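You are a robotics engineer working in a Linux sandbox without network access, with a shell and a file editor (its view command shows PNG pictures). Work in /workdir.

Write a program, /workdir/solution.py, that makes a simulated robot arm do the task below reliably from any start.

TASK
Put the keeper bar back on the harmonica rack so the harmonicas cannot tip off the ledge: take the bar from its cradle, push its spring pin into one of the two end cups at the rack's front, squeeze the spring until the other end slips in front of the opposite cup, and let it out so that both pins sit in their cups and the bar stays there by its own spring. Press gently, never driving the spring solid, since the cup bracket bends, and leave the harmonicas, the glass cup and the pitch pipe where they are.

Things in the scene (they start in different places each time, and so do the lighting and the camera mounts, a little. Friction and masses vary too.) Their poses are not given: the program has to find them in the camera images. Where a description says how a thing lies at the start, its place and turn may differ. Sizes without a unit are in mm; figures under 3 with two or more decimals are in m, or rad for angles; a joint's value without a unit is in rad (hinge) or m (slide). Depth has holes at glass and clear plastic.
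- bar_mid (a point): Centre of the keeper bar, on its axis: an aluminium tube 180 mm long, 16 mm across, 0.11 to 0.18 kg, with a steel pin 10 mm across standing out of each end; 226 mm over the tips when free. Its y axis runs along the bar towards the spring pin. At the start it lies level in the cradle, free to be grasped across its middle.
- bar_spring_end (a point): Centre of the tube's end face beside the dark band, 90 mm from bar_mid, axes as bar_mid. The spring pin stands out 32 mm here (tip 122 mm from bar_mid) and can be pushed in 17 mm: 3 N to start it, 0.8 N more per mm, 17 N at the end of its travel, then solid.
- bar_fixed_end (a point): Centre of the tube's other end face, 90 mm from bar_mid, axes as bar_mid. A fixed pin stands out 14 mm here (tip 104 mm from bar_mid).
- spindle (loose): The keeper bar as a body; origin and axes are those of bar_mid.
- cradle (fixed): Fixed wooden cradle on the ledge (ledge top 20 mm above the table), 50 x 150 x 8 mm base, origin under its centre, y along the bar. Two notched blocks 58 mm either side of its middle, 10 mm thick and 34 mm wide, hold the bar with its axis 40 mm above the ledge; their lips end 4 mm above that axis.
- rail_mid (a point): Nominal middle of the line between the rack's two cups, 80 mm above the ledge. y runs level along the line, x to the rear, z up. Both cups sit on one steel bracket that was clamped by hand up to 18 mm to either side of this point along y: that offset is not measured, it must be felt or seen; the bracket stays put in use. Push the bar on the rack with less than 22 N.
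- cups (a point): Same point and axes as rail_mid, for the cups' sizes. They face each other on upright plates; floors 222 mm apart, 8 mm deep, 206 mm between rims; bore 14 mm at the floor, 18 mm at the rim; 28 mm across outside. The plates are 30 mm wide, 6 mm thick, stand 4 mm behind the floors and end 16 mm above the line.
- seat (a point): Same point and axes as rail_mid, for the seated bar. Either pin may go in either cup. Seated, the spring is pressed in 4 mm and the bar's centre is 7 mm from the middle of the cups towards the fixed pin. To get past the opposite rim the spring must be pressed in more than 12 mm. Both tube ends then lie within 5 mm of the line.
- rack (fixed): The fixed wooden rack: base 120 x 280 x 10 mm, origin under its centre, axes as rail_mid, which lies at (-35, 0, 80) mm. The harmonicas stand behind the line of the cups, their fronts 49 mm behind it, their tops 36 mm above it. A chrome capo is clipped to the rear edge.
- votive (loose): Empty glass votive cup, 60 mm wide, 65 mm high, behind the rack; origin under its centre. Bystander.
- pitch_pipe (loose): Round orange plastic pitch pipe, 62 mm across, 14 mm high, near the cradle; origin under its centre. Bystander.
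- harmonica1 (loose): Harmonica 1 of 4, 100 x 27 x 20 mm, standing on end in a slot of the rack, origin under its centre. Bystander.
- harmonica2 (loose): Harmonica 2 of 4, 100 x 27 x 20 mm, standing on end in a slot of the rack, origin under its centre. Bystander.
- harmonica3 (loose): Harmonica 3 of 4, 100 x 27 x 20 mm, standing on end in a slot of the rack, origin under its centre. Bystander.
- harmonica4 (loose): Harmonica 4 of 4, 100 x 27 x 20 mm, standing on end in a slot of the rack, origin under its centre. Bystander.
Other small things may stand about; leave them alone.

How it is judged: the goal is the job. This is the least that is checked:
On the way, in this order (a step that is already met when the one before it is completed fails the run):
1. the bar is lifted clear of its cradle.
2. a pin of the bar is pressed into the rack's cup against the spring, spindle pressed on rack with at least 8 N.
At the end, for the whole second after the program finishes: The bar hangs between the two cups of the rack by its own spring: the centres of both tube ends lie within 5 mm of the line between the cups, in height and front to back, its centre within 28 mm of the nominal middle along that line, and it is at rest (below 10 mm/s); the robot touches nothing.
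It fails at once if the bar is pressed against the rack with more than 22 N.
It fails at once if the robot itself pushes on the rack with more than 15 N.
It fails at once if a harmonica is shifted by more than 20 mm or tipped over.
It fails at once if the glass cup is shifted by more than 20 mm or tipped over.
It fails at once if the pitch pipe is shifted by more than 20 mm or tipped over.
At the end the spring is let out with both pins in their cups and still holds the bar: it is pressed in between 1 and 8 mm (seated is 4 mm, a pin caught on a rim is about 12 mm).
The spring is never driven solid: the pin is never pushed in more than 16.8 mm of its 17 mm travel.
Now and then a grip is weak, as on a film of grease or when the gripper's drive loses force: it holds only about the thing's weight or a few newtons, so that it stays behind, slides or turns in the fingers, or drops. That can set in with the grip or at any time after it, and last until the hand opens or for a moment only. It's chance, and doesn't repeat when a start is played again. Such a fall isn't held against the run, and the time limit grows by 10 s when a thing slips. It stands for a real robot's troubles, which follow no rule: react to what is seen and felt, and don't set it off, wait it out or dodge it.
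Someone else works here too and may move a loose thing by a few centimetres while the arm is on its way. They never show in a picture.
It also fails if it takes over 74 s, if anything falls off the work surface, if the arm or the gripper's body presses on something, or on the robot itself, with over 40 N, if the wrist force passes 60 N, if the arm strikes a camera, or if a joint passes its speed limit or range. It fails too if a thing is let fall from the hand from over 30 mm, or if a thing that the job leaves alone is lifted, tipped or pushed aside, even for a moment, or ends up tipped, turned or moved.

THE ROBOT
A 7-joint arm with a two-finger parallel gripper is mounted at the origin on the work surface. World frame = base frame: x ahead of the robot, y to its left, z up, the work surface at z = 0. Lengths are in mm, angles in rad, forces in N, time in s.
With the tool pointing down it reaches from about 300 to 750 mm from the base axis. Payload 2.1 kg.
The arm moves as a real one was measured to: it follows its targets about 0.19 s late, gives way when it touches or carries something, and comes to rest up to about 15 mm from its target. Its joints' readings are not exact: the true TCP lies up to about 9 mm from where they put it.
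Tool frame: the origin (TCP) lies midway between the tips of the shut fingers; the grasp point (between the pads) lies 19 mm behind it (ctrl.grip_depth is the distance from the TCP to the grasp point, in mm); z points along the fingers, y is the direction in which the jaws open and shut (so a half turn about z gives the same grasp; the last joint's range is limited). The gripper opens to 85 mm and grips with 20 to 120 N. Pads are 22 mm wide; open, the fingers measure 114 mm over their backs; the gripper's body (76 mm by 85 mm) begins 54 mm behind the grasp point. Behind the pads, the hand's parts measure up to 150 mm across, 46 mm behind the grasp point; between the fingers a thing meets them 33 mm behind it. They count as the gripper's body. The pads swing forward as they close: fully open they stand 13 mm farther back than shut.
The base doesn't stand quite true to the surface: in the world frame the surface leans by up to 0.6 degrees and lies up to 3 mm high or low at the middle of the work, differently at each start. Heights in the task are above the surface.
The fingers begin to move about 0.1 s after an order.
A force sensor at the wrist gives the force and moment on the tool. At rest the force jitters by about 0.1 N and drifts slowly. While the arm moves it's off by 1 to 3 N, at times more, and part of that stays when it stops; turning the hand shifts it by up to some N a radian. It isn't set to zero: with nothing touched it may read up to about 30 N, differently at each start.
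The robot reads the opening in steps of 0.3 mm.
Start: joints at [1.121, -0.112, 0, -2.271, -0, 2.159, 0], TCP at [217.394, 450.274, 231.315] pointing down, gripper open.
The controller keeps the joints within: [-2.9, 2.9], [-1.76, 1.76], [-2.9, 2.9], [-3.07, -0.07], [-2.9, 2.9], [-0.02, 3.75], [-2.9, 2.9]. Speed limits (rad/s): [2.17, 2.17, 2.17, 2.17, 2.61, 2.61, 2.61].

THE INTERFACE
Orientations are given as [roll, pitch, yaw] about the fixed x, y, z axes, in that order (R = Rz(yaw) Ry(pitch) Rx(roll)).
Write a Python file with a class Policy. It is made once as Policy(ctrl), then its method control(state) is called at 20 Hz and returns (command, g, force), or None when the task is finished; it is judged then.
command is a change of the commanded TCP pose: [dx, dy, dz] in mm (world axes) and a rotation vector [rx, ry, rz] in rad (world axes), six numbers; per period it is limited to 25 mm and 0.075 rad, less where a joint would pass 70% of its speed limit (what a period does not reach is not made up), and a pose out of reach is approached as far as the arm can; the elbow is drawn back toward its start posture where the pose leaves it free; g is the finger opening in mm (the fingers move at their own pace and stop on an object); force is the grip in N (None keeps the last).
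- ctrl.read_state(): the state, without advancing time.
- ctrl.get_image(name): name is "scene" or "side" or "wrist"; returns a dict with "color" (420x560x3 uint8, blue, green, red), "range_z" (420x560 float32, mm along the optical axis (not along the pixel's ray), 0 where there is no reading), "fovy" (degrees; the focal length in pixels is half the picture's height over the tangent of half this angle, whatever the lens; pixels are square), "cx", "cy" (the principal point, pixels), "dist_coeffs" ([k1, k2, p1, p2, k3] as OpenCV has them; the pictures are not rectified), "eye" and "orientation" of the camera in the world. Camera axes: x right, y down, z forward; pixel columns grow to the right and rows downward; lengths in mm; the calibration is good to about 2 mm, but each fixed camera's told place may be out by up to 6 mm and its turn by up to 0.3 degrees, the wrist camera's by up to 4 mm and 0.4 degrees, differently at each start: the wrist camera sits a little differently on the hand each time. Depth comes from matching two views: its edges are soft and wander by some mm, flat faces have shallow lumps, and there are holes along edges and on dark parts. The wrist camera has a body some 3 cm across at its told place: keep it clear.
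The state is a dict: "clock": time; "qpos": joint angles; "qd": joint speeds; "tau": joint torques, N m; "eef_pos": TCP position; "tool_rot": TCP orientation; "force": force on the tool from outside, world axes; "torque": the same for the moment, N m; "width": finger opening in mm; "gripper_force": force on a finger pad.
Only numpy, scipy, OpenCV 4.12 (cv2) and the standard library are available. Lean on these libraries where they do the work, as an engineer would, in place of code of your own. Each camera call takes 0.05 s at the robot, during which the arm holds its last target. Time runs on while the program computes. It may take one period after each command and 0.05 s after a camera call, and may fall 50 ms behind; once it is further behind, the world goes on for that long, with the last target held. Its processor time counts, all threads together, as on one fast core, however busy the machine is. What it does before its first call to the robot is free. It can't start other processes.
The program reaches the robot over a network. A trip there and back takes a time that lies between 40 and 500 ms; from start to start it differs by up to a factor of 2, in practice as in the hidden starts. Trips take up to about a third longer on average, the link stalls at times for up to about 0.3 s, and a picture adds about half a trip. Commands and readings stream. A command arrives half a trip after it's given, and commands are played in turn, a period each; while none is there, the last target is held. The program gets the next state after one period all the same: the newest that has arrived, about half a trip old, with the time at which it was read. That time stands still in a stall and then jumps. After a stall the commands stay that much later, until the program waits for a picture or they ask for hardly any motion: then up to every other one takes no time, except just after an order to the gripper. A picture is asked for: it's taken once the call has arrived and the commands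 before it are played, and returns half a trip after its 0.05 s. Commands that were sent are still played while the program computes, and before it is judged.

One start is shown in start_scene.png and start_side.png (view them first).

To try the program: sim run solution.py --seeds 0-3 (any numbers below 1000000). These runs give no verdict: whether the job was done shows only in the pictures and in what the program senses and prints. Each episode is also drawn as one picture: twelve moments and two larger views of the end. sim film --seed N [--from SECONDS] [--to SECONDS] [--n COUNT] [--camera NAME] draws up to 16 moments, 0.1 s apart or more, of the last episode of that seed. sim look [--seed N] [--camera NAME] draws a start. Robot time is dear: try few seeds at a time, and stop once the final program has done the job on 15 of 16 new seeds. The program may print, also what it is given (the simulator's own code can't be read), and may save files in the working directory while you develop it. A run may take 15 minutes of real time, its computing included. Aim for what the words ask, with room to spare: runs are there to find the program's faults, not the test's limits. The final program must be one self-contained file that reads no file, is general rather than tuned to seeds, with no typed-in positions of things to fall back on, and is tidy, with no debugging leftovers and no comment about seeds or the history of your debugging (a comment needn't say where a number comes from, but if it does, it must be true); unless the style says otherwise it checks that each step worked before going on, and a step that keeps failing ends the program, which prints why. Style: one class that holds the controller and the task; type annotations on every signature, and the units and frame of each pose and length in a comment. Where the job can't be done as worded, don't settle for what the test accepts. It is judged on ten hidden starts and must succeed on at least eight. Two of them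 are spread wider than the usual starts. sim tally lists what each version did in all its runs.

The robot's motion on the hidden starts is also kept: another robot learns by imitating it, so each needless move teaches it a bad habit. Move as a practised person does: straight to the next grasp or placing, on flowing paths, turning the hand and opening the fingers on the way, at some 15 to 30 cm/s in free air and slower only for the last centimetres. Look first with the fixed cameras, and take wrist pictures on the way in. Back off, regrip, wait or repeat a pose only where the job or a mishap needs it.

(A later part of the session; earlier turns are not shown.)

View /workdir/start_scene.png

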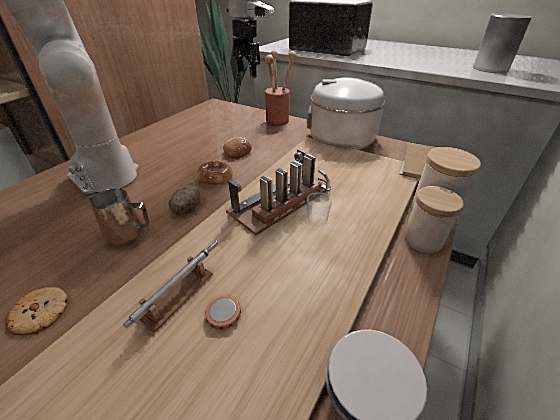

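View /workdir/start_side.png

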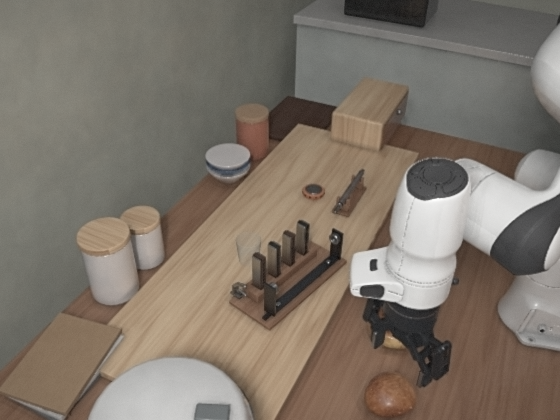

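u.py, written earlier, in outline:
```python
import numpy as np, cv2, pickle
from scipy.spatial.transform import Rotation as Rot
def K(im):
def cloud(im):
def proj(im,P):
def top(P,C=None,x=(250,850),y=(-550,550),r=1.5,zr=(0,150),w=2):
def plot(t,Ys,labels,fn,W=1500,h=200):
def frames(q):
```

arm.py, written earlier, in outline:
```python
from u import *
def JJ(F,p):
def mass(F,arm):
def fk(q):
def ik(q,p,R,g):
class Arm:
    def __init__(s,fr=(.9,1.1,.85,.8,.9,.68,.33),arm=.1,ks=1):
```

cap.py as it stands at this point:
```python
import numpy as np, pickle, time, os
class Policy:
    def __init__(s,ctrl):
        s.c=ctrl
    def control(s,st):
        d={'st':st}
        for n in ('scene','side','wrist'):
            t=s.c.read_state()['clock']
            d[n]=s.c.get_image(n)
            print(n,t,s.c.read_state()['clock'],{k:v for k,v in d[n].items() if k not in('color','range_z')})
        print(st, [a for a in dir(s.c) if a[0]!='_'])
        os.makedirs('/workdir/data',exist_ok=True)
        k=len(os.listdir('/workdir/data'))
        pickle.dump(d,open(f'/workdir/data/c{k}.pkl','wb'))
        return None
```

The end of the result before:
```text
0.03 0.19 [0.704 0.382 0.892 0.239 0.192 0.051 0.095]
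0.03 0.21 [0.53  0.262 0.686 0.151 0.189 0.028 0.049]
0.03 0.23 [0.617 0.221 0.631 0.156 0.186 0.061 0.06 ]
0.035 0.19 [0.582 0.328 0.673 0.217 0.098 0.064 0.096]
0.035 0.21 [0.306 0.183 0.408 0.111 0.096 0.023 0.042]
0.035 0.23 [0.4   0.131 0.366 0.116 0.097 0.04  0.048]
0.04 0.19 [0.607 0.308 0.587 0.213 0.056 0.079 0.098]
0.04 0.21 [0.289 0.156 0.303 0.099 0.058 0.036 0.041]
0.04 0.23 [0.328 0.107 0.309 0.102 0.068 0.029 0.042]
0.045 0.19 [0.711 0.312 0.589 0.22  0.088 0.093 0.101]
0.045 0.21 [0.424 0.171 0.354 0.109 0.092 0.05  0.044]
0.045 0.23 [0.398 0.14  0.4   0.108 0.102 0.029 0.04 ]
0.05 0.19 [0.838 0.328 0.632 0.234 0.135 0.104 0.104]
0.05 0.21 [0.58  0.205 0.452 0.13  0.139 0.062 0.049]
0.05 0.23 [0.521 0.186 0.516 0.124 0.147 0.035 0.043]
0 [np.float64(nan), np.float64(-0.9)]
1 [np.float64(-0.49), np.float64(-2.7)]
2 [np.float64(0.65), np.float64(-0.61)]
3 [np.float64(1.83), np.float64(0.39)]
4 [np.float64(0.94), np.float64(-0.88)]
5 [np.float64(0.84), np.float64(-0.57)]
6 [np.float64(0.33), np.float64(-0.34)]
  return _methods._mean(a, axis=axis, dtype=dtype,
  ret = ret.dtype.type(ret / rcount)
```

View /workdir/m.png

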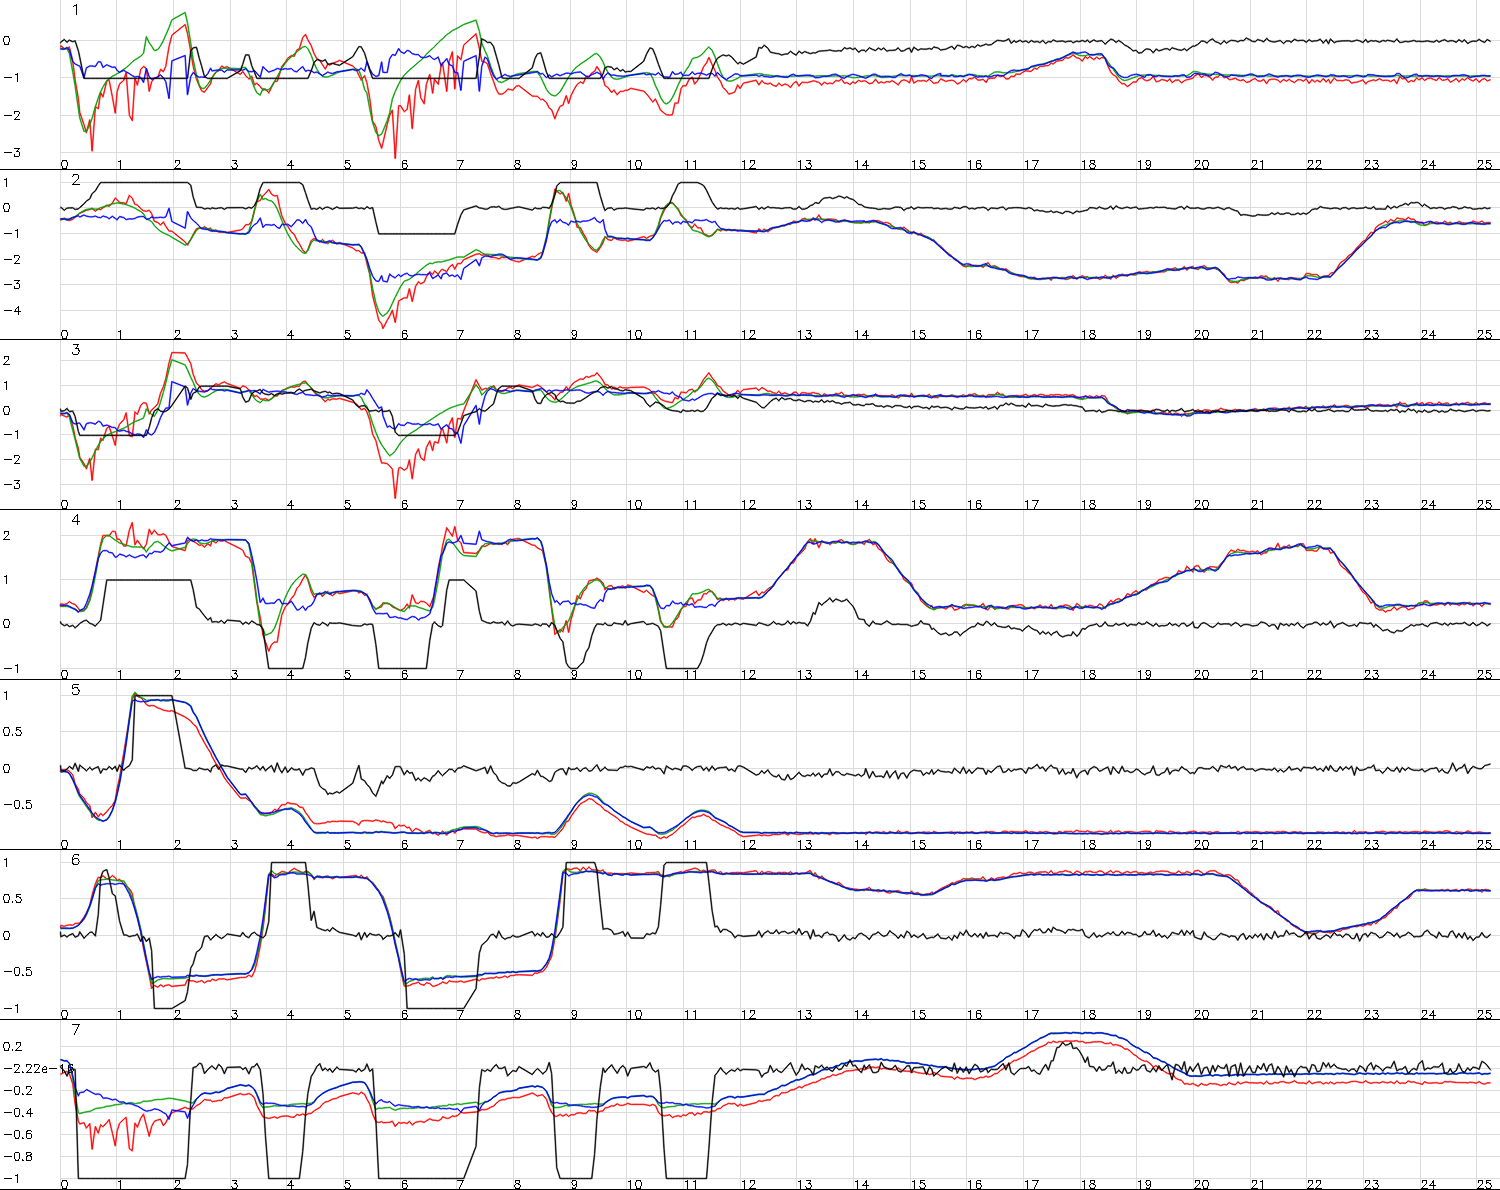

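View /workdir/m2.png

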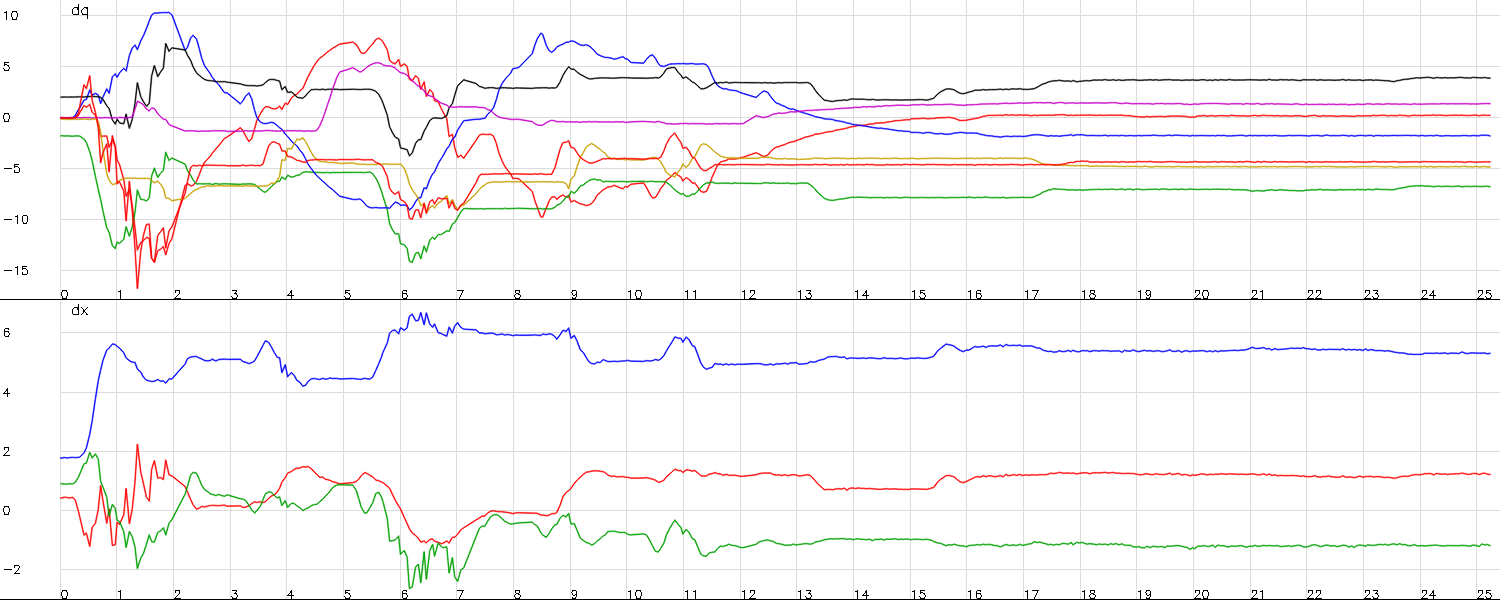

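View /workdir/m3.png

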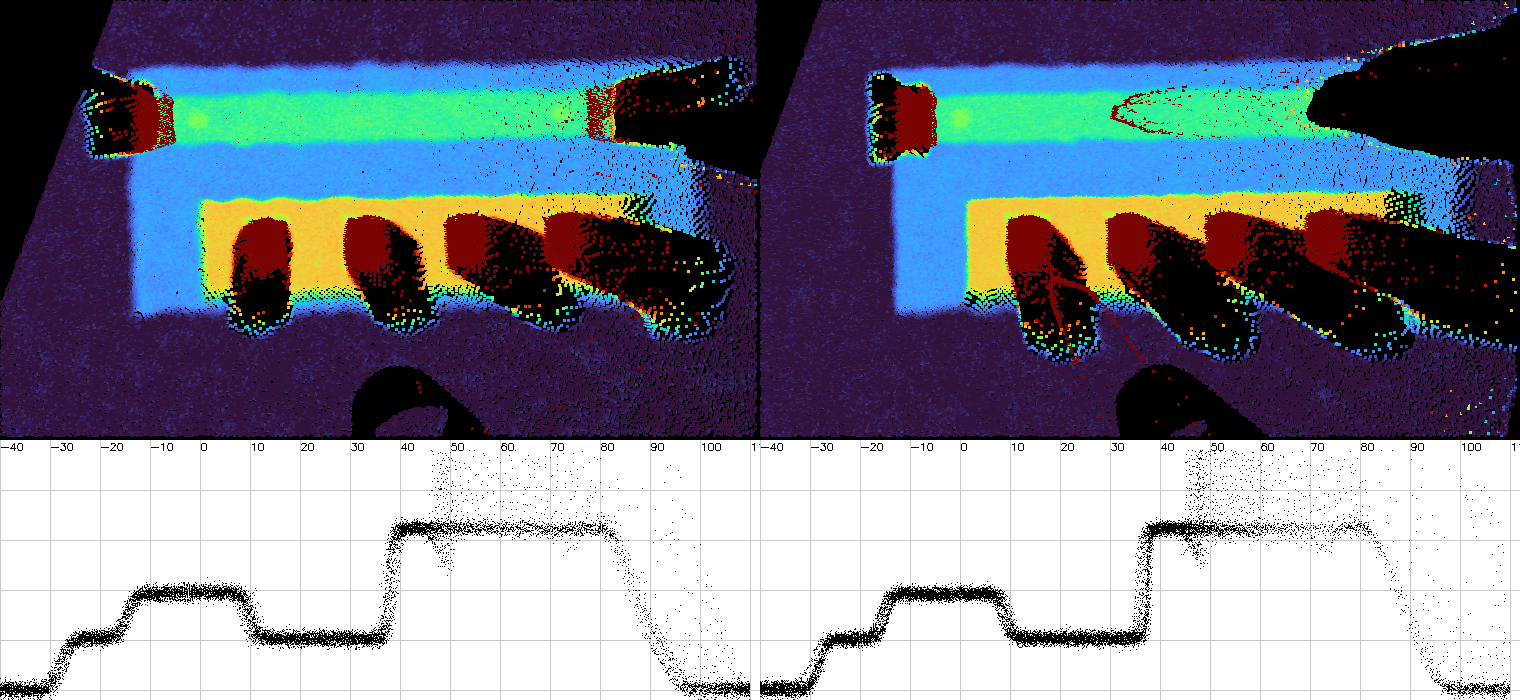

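```bash
cd /workdir; sed -i '/print(/d' cap.py; sim run cap.py --seeds 4-15 | tail -2; python3 -c "
from u import *
o=[]
for k in range(16):
    d=pickle.load(open(f'data/c{k}.pkl','rb'));o.append(d['scene']['color'][110:400,90:430])
cv2.imwrite('m.png',cv2.resize(np.vstack([np.hstack(o[i:i+4]) for i in(0,4,8,12)]),None,fx=1.5,fy=1.5,interpolation=cv2.INTER_CUBIC))"
```

View /workdir/m.png

```text
  peaks (forces smoothed over 0.04 s; joint_speed as a share of its limit): {'wrist_N': 0.03, 'joint_speed': 0.0}
12 run
Traceback (most recent call last):
  File "<string>", line 5, in <module>
    d=pickle.load(open(f'data/c{k}.pkl','rb'));o.append(d['scene']['color'][110:400,90:430])
                  ~~~~^^^^^^^^^^^^^^^^^^^^^^^
FileNotFoundError: [Errno 2] No such file or directory: 'data/c4.pkl'
```

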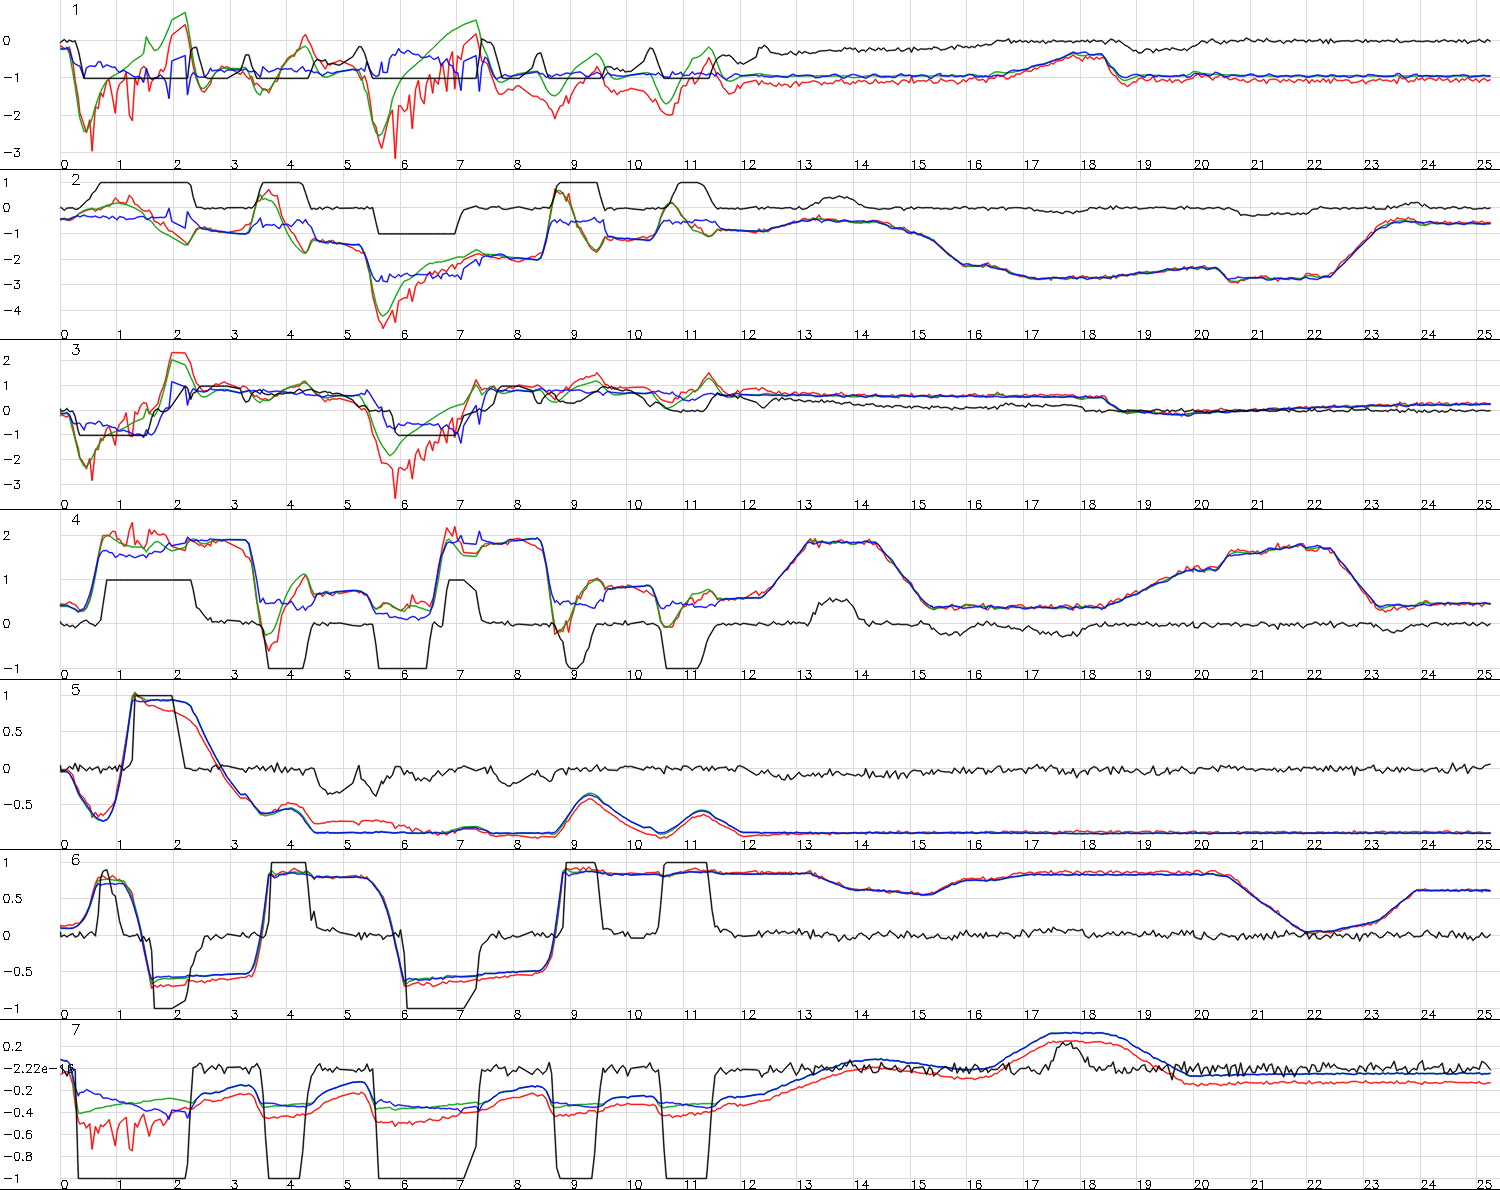

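```bash
cd /workdir; ls data; python3 -c "
from u import *
import glob
o=[]
for f in sorted(glob.glob('data/c*.pkl')):
    d=pickle.load(open(f,'rb'));o.append(d['scene']['color'][110:400,90:430])
o+=[o[0]*0]*4
cv2.imwrite('m.png',cv2.resize(np.vstack([np.hstack(o[i:i+4]) for i in(0,4,8,12)]),None,fx=1.5,fy=1.5,interpolation=cv2.INTER_CUBIC))"
```

View /workdir/m.png

```text
c0.pkl
c1.pkl
c10.pkl
c11.pkl
c12.pkl
c13.pkl
c14.pkl
c15.pkl
c16.pkl
c2.pkl
c3.pkl
c5.pkl
c6.pkl
c7.pkl
c8.pkl
c9.pkl
ex1.pkl
```

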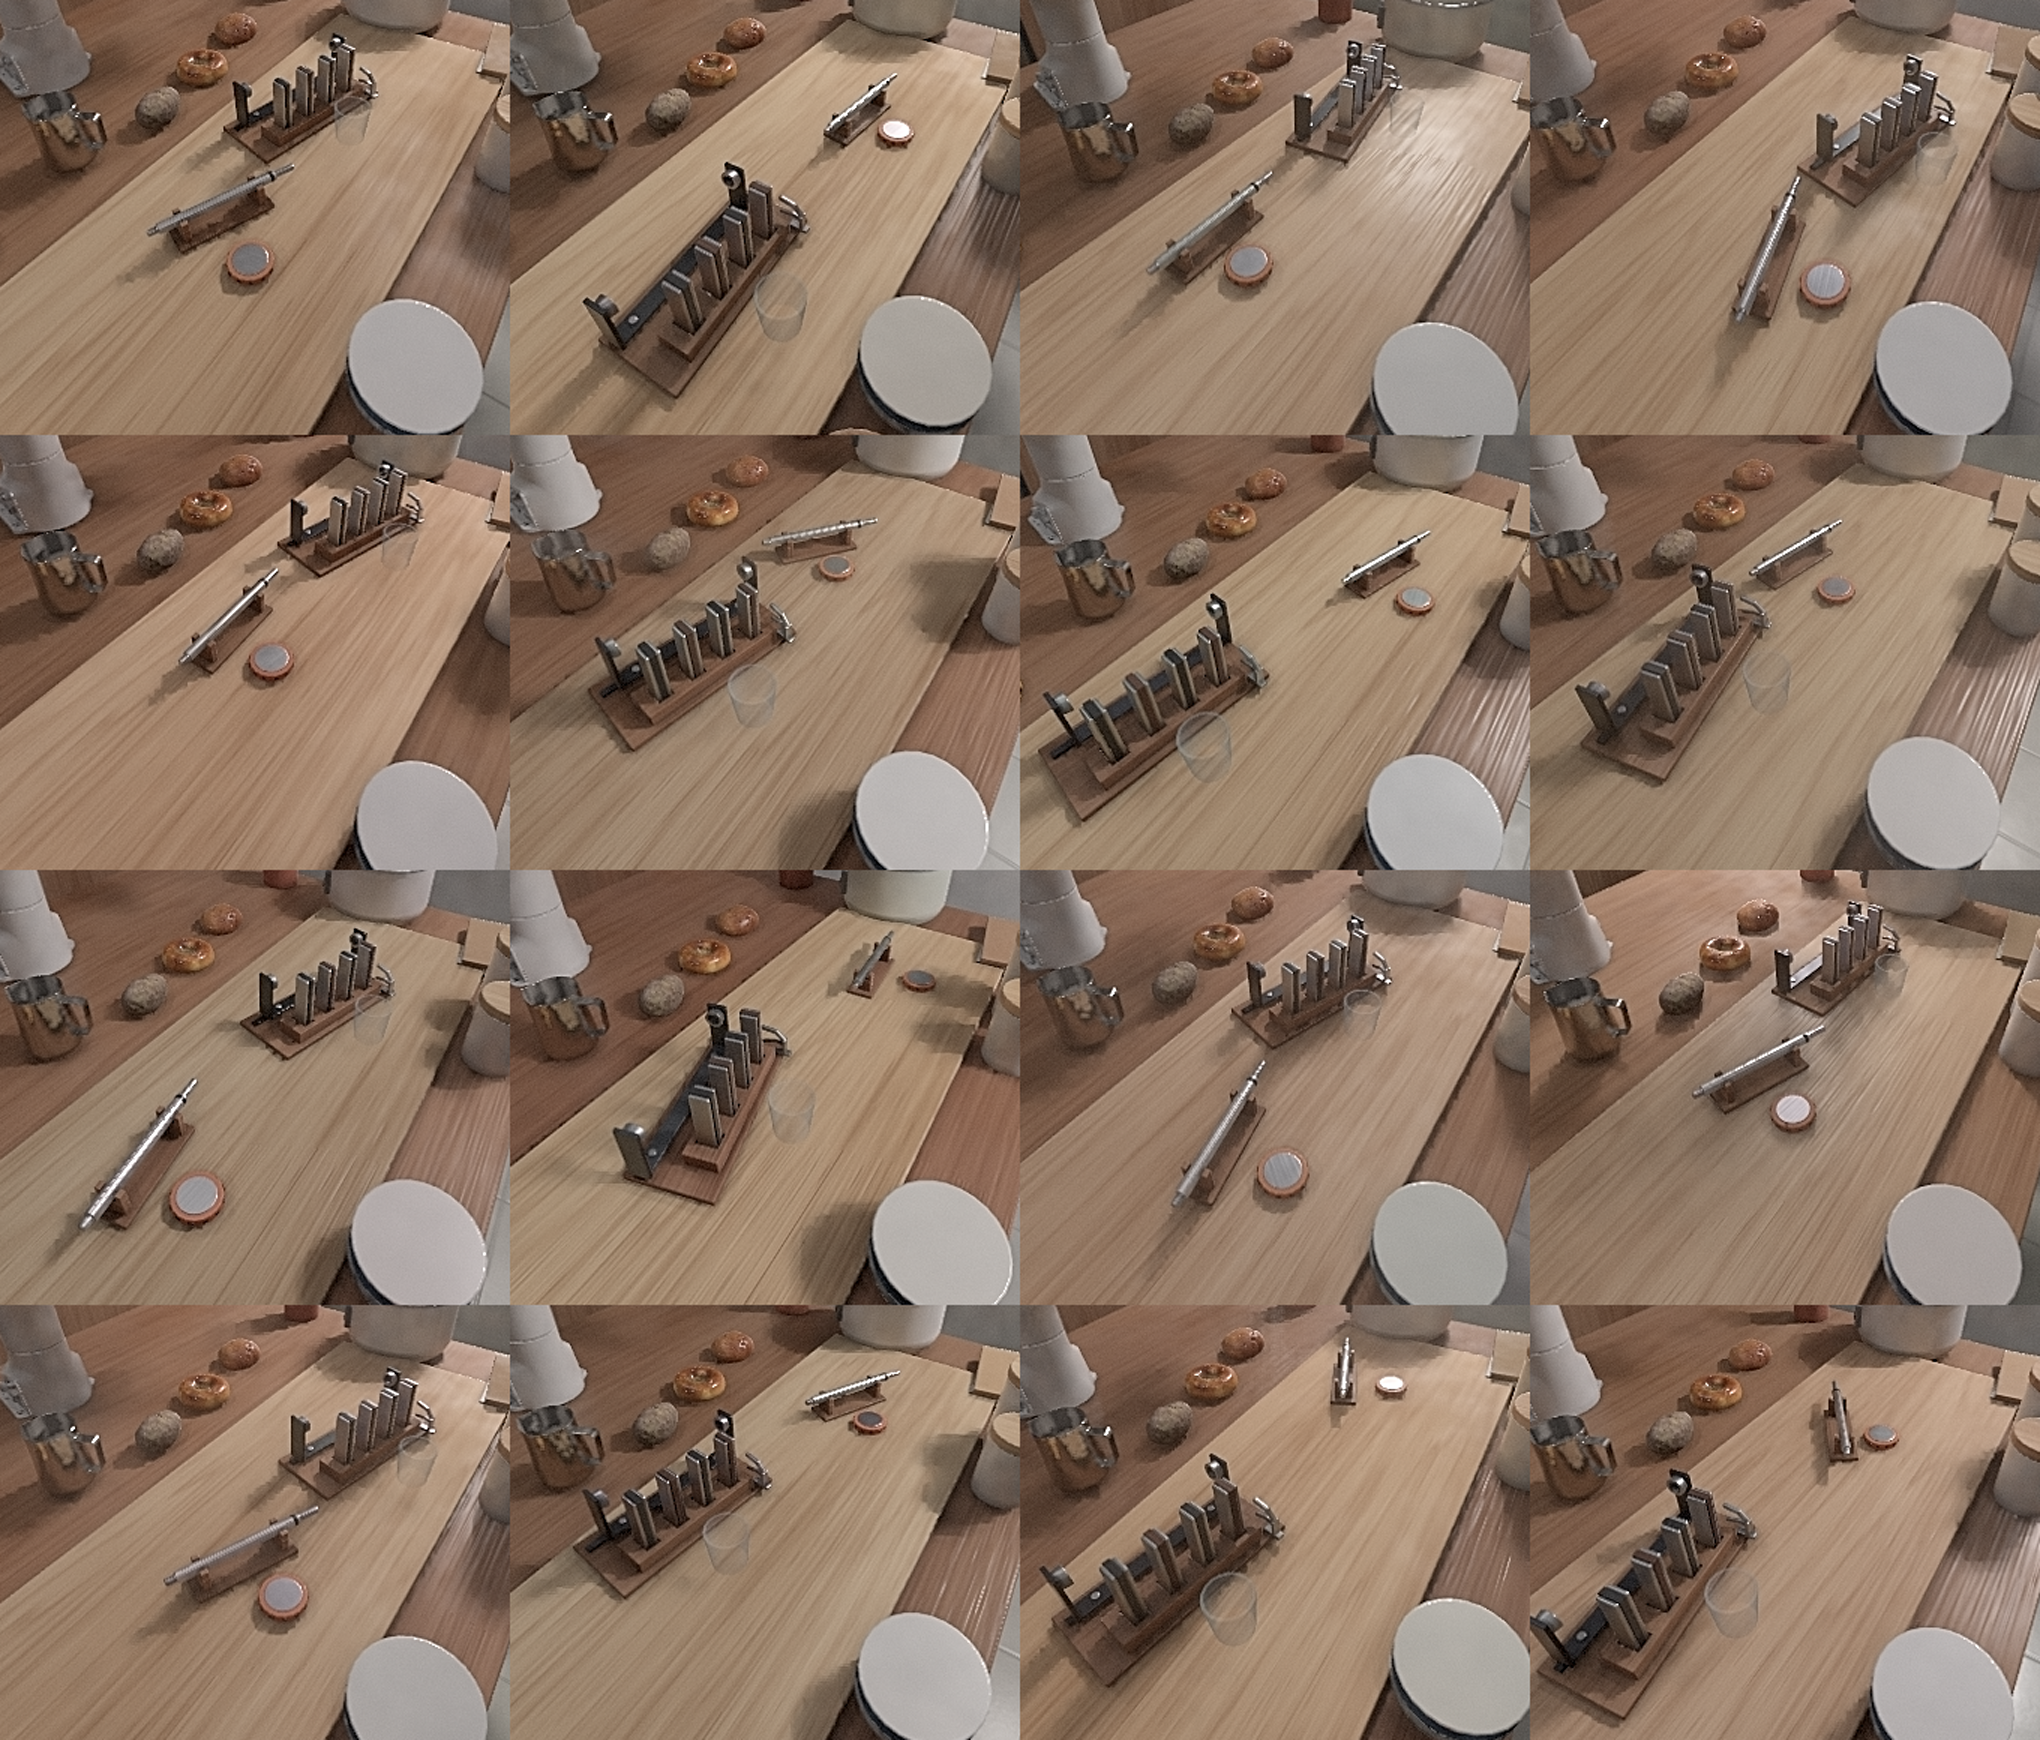

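```bash
cd /workdir; cat > tune.py <<'E'
import os; os.environ['OMP_NUM_THREADS']='1';os.environ['OPENBLAS_NUM_THREADS']='1'
from arm import *
import sys
from multiprocessing import Pool
FR=np.array([.9,1.1,.63,.72,.9,.7,.335])
def Rm(e): return Rot.from_euler('xyz',e).as_matrix()
def rv(R): return cv2.Rodrigues(R)[0][:,0]
def run(P,case,show=False):
    rng=np.random.default_rng(case);sg=1 if case%2 else -1
    delay=rng.uniform(.16,.28);a=Arm(FR*rng.uniform(.9,1.1,7))
    bar=np.array([rng.uniform(480,640),sg*rng.uniform(130,280),65]);by=np.pi/2+rng.uniform(-.4,.4)
    rk=np.array([rng.uniform(450,600),-sg*rng.uniform(130,280),100]);ry=np.pi/2+rng.uniform(-.35,.35);d=np.array([np.cos(ry),np.sin(ry),0]);lat=np.array([d[1],-d[0],0])
    def pose(s,tilt,dz=0,dl=0):
        e=[np.pi,tilt,ry];return np.r_[rk+d*s+[0,0,dz]+lat*dl-Rm(e)@[127,0,-13],e]
    T8=np.radians(8)
    x0,R0,_=fk(q0);ref=np.r_[x0,np.pi,0,1.121];refs=[];marks={}
    def glide(W,T,ov=.45):
        nonlocal ref
        W=np.array([ref]+W);st=np.r_[0,np.cumsum(np.array(T[:-1])-ov*np.minimum(T[:-1],T[1:]))];end=max(st+T)
        for t in np.arange(.05,end+.05,.05):
            u=np.clip((t-st)/T,0,1);s=u-np.sin(2*np.pi*u)/2/np.pi if P['prof'] else u*u*(3-2*u);refs.append(W[0]+s@np.diff(W,axis=0))
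        ref=W[-1]
    def hold(T,name=None):
        refs.extend([ref]*int(T*20))
        if name:marks[name]=len(refs)-1
    glide([np.r_[bar+[0,0,100],np.pi,0,by]],[2.6]);hold(.3)
    glide([np.r_[bar,np.pi,0,by]],[1.]);hold(.4,'grasp');hold(.6);kg=len(refs)
    glide([ref+[0,0,110,0,0,0],pose(96,T8,55,20)],[.9,2.]);hold(.3)
    glide([pose(96,T8,20),pose(96,T8),pose(101,T8)],[.7,.7,.5],.7);hold(.4,'mouth')
    glide([pose(125.4,T8)],[1.5]);hold(.5,'press');hold(.2)
    glide([pose(125.4,0)],[1.3]);hold(.5,'swing')
    glide([pose(115,0)],[1.]);hold(.5,'out')
    refs=np.array(refs);k0=marks['mouth']-20
    def spring(x,R,k):
        W=np.zeros(6)
        if k>kg: W[2]=-1.4
        if k>k0:
            r=R@[127,0,-13];c=(x+r-rk)@d-111
            if c>0:
                F=-R[:,0]*min(3+.8*c,c*10);W+=np.r_[F,np.cross(r/1000,F)]
        return W
    QT=[q0];cp,cR=x0.copy(),R0.copy();phi=np.zeros(7);I=np.zeros(7);E=[];C=[]
    for k,r in enumerate(refs):
        t=k*.05;q=a.q;x,R,F=fk(q);J=JJ(F,x);Jf=JJ(F,F[-1][:3,3]+F[-1][:3,2]*107)
        K=np.diag(KQ)+Jf.T@(KX[:,None]*Jf);D=np.diag(DQ)+Jf.T@(DX[:,None]*Jf);Jp=np.linalg.pinv(J)
        tw=lambda A,B:np.r_[(A[:3]-B[:3])/1000,rv(Rm(A[3:])@Rm(B[3:]).T)]
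        kk=max(k-P['lag']/.05,0);i=int(kk);due=refs[i]+(kk-i)*(refs[min(i+1,len(refs)-1)]-refs[i])
        e=np.r_[(due[:3]-x)/1000,rv(Rm(due[3:])@R.T)];v=tw(r,refs[max(k-1,0)])/.05
        vd=tw(refs[min(i+1,len(refs)-1)],refs[i])/.05
        w=1/(1+(np.linalg.norm(vd[:3])/P['v0'])**2)
        eq=Jp@e;dem=P['mix']*K@eq+(1-P['mix'])*np.diag(K)*eq
        lim=FR*P['fc']*np.array([P['f13'],1,P['f13'],1,1,1,1])
        phi=np.clip(phi+.05*(P['gam']*w*dem+P['gv']*np.diag(K)*(Jp@v)),-lim,lim)
        I+=.05*P['ki']*w*(K@eq)
        W=spring(r[:3],Rm(r[3:]),k)+[0,0,-2.5,0,0,0]
        off=J@np.linalg.solve(K,phi+I-J.T@W+P['vff']*D@Jp@v)+P['kp']*w*e
        cp=r[:3]+off[:3]*1000;cR=cv2.Rodrigues(off[3:])[0]@Rm(r[3:]);QT.append(ik(QT[-1],cp,cR,.038));C.append(off[:3]*1000)
        def qt(u):
            z=max(k+u+1-delay/.05,0);i=int(z);return QT[i]+(z-i)*(QT[i+1]-QT[i])
        a.step(qt,.05,lambda x,R:spring(x,R,k)+[0,0,-2.9,0,0,0],dt=.01)
        B=np.array([lat,d,[0,0,1]])
        E.append(np.r_[B@(x+R@[127,0,-13]-due[:3]-Rm(due[3:])@[127,0,-13]),B@(x+R@[-99,0,-13]-due[:3]-Rm(due[3:])@[-99,0,-13])])
    E=np.array(E)
    if show: plot(np.arange(len(E))*.05,[np.clip(E[:,:3],-6,6),np.clip(E[:,3:],-6,6),C],['spring','fixed','off'+str({k:round(v*.05,1) for k,v in marks.items()})],show,h=180)
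    m=marks
    return [abs(E[m['grasp']]).max(),np.hypot(*E[m['mouth']:m['mouth']+12,[0,2]].T).max(),abs(E[m['press']:m['swing'],1]).max(),np.hypot(*E[m['press']:m['swing'],[0,2]].T).max(),np.hypot(*E[m['swing']:m['swing']+12,[3,5]].T).max(),np.abs(np.diff(C,2,axis=0)).mean()]
P0=dict(prof=0,lag=.33,v0=.04,mix=0,fc=.9,f13=.5,gam=8,gv=3,ki=1,vff=0,kp=0)
def ev(P): return np.array([run(P,c) for c in range(6)])
if __name__=='__main__':
    np.set_printoptions(precision=2,suppress=True,linewidth=150)
    P0.update(eval(sys.argv[1]));V=[{}]+eval(sys.argv[2])
    with Pool(4) as p:
        for v,r in zip(V,p.map(ev,[{**P0,**v} for v in V])): print(r.mean(0),r.max(0),v)
    run(P0,0,'a.png');run(P0,1,'b.png');cv2.imwrite('m.png',np.vstack([cv2.imread('a.png'),cv2.imread('b.png')]))
E
time python3 tune.py '{}' '[dict(fc=0),dict(fc=0,ki=2),dict(mix=1),dict(f13=0),dict(f13=1),dict(gam=16),dict(gam=4),dict(gv=6),dict(gv=1.5),dict(ki=2),dict(ki=.5),dict(vff=1,lag=.22),dict(kp=.4),dict(prof=1),dict(fc=1.05),dict(fc=.75),dict(v0=.02),dict(v0=.08)]'
```

View /workdir/m.png

```text
[4.73 2.06 1.03 1.91 1.26 0.21] [5.61 4.22 1.38 2.82 2.   0.23] {}
[3.14 2.45 1.42 6.01 3.57 0.05] [3.96 3.32 1.67 8.72 4.88 0.06] {'fc': 0}
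[3.31 3.27 1.29 5.07 2.95 0.06] [4.65 4.81 1.75 9.07 4.52 0.07] {'fc': 0, 'ki': 2}
[4.72 2.04 1.04 1.7  1.22 0.22] [5.64 4.11 1.36 2.78 1.97 0.25] {'mix': 1}
[4.78 1.94 1.14 2.01 1.15 0.2 ] [5.47 2.92 1.73 3.49 1.98 0.22] {'f13': 0}
[4.73 2.51 0.9  1.79 1.31 0.22] [5.78 5.87 1.19 2.15 2.08 0.26] {'f13': 1}
[4.65 1.82 0.97 1.94 1.35 0.24] [5.48 3.57 1.29 2.82 2.03 0.28] {'gam': 16}
[4.74 2.12 1.1  1.92 1.21 0.19] [5.64 4.46 1.46 2.79 1.98 0.21] {'gam': 4}
[4.74 1.66 1.05 1.79 1.21 0.24] [5.58 2.88 1.39 2.8  2.   0.26] {'gv': 6}
[4.71 2.12 1.02 2.23 1.46 0.19] [5.58 3.61 1.39 3.18 2.33 0.21] {'gv': 1.5}
[4.14 2.55 1.02 1.91 1.8  0.23] [5.21 4.46 1.39 2.66 3.32 0.26] {'ki': 2}
[5.12 1.84 0.98 1.83 0.95 0.2 ] [5.9  3.94 1.29 2.77 1.26 0.23] {'ki': 0.5}
[7.22 2.79 0.97 2.38 2.02 0.34] [8.67 4.02 1.58 3.54 3.01 0.4 ] {'vff': 1, 'lag': 0.22}
[4.82 2.15 0.94 1.55 0.99 0.23] [5.83 3.56 1.25 2.39 1.7  0.26] {'kp': 0.4}
[5.59 2.19 1.28 2.04 1.32 0.23] [6.75 3.81 1.58 3.49 2.06 0.28] {'prof': 1}
[5.06 2.8  1.06 1.74 1.5  0.24] [6.   4.86 1.67 2.55 2.5  0.28] {'fc': 1.05}
[4.38 1.7  1.07 2.22 1.05 0.19] [5.2  3.68 1.34 3.45 1.55 0.21] {'fc': 0.75}
[4.77 1.98 1.03 1.96 1.03 0.2 ] [5.49 4.34 1.36 2.85 1.39 0.23] {'v0': 0.02}
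[4.87 2.19 1.02 1.83 1.34 0.22] [6.24 3.79 1.37 2.82 2.27 0.24] {'v0': 0.08}

real	0m16.254s
user	0m48.654s
sys	0m0.101s
```

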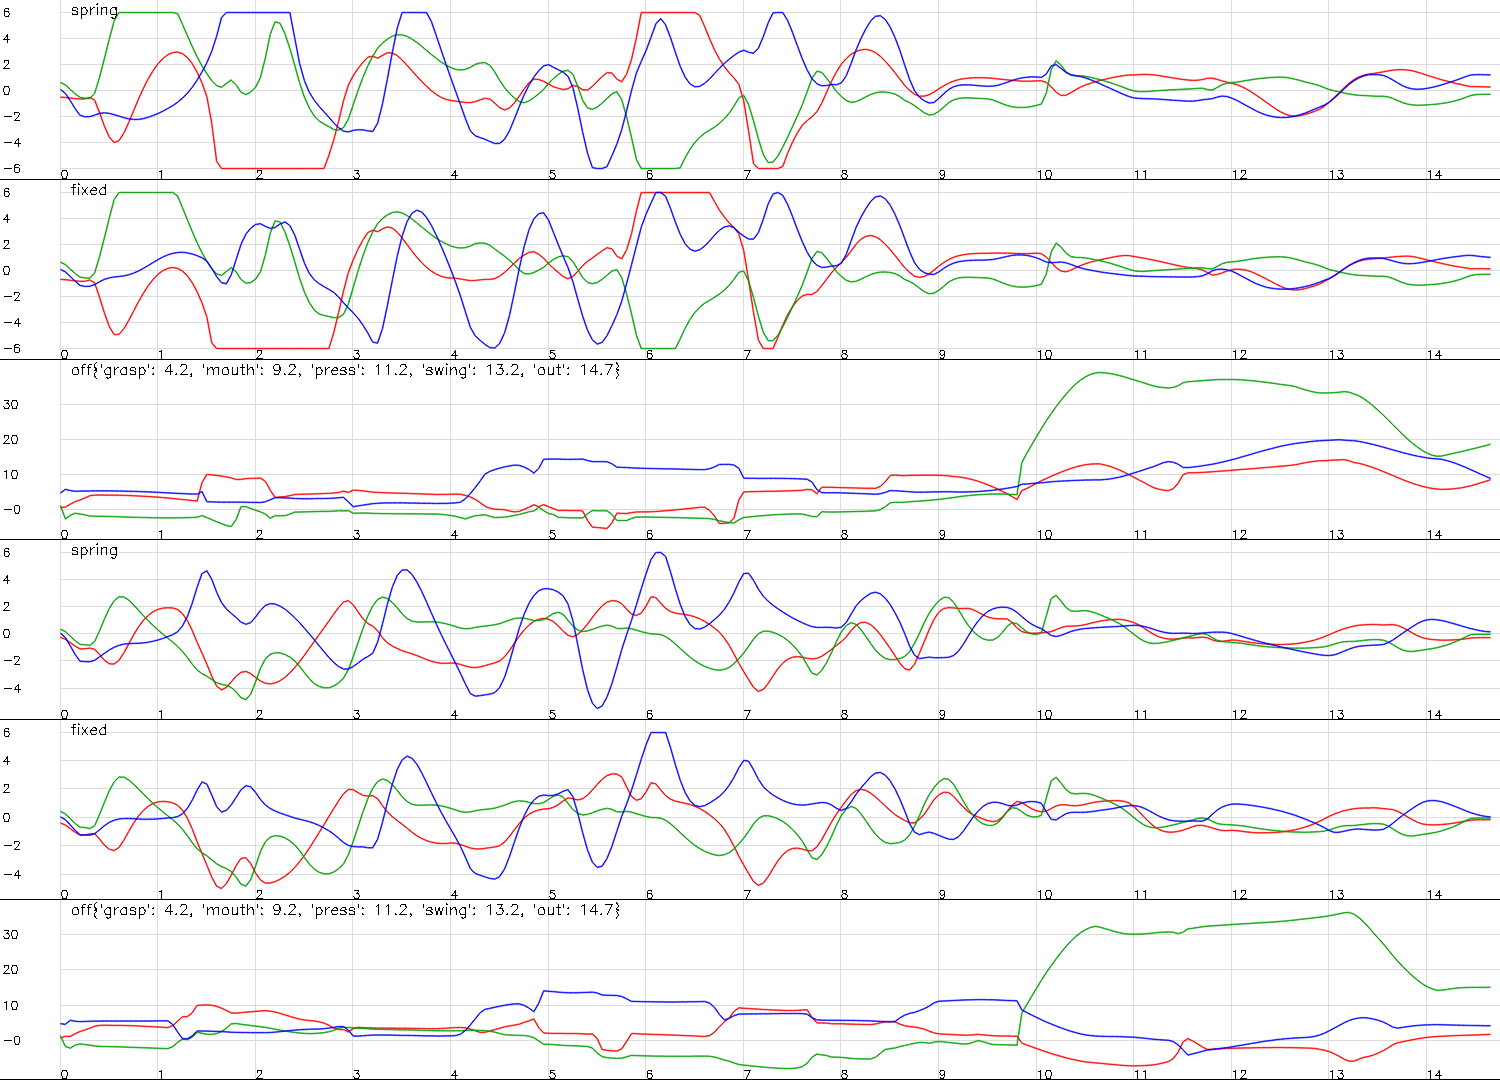

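```bash
cd /workdir; python3 - <<'E'
s=open('tune.py').read()
s=s.replace("off=J@np.linalg.solve(K,phi+I-J.T@W+P['vff']*D@Jp@v)","""acc=(v-vp)/.05;vp=v;Je=JJ(F,F[3][:3,3])[:3];Je[:,3:]=0;Jw=JJ(F,F[6][:3,3])[:3]
        M=.1*np.eye(7)+5*Je.T@Je+5*Jw.T@Jw
        off=J@np.linalg.solve(K,phi+I-J.T@W+P['vff']*D@Jp@v+P['aff']*M@Jp@acc)""").replace("E=[];C=[]","E=[];C=[];vp=np.zeros(6)")
s=s.replace("u-np.sin(2*np.pi*u)/2/np.pi","u**3*(10-15*u+6*u*u)").replace("kp=0)","kp=0,aff=0)")
open('tune.py','w').write(s)
E
python3 tune.py 'dict(prof=1,vff=1,aff=1,lag=.2,gv=5,gam=12,mix=1,kp=.2,ki=.7,fc=.85)' '[dict(aff=.7),dict(aff=1.2),dict(vff=.7,lag=.24),dict(lag=.24),dict(mix=0),dict(f13=0),dict(f13=1),dict(gam=24),dict(gam=5),dict(gv=10),dict(gv=2.5),dict(ki=1.5),dict(ki=.3),dict(kp=.5),dict(kp=0),dict(fc=1),dict(fc=.7),dict(v0=.02),dict(v0=.08)]'
```

View /workdir/m.png

```text
[3.06 1.18 1.1  2.13 0.97 0.39] [3.72 1.56 1.65 4.1  1.56 0.47] {}
[3.97 1.65 1.09 2.11 1.15 0.39] [5.61 2.26 1.68 4.06 1.84 0.46] {'aff': 0.7}
[1.93 1.09 1.11 2.19 0.86 0.39] [2.51 1.85 1.61 4.15 1.36 0.47] {'aff': 1.2}
[1.25 1.03 1.11 1.82 0.76 0.34] [1.9  1.4  1.59 3.7  1.14 0.39] {'vff': 0.7, 'lag': 0.24}
[2.81 1.11 1.03 2.   0.84 0.39] [3.43 1.4  1.46 3.88 1.21 0.46] {'lag': 0.24}
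[3.23 1.07 1.05 2.36 1.09 0.39] [4.01 1.52 1.62 4.15 1.93 0.45] {'mix': 0}
[3.06 0.96 1.15 2.26 0.87 0.37] [3.67 1.19 1.84 4.71 1.43 0.45] {'f13': 0}
[3.17 1.96 1.18 2.13 1.15 0.41] [3.94 3.37 1.56 3.59 1.68 0.49] {'f13': 1}
[2.66 1.52 1.17 2.16 1.   0.42] [3.6  2.62 1.69 4.17 1.67 0.52] {'gam': 24}
[3.37 1.12 1.05 2.12 0.99 0.36] [4.17 1.83 1.59 3.97 1.6  0.43] {'gam': 5}
[3.14 1.01 1.09 2.07 0.97 0.41] [4.   1.53 1.64 4.1  1.53 0.45] {'gv': 10}
[2.98 1.42 1.13 2.2  0.99 0.35] [3.79 1.9  1.73 4.12 1.64 0.44] {'gv': 2.5}
[2.59 1.74 1.19 2.52 1.39 0.4 ] [3.8  2.71 1.88 4.28 2.39 0.48] {'ki': 1.5}
[3.5  1.04 0.96 2.02 0.78 0.38] [4.41 1.54 1.39 3.98 1.06 0.45] {'ki': 0.3}
[3.07 1.37 1.06 2.13 0.93 0.41] [3.93 1.88 1.63 3.98 1.63 0.48] {'kp': 0.5}
[3.03 1.16 1.11 2.25 0.91 0.38] [3.55 1.53 1.68 4.29 1.3  0.46] {'kp': 0}
[3.43 1.7  1.12 2.08 1.33 0.43] [4.25 2.03 1.52 4.   2.15 0.51] {'fc': 1}
[2.77 1.4  1.11 2.31 0.95 0.35] [3.37 1.62 1.62 4.54 1.42 0.42] {'fc': 0.7}
[3.16 1.   1.05 2.05 0.74 0.38] [3.63 1.3  1.47 4.08 1.03 0.46] {'v0': 0.02}
[3.19 1.43 1.13 2.17 1.07 0.39] [4.46 2.35 1.78 4.18 1.93 0.48] {'v0': 0.08}
```

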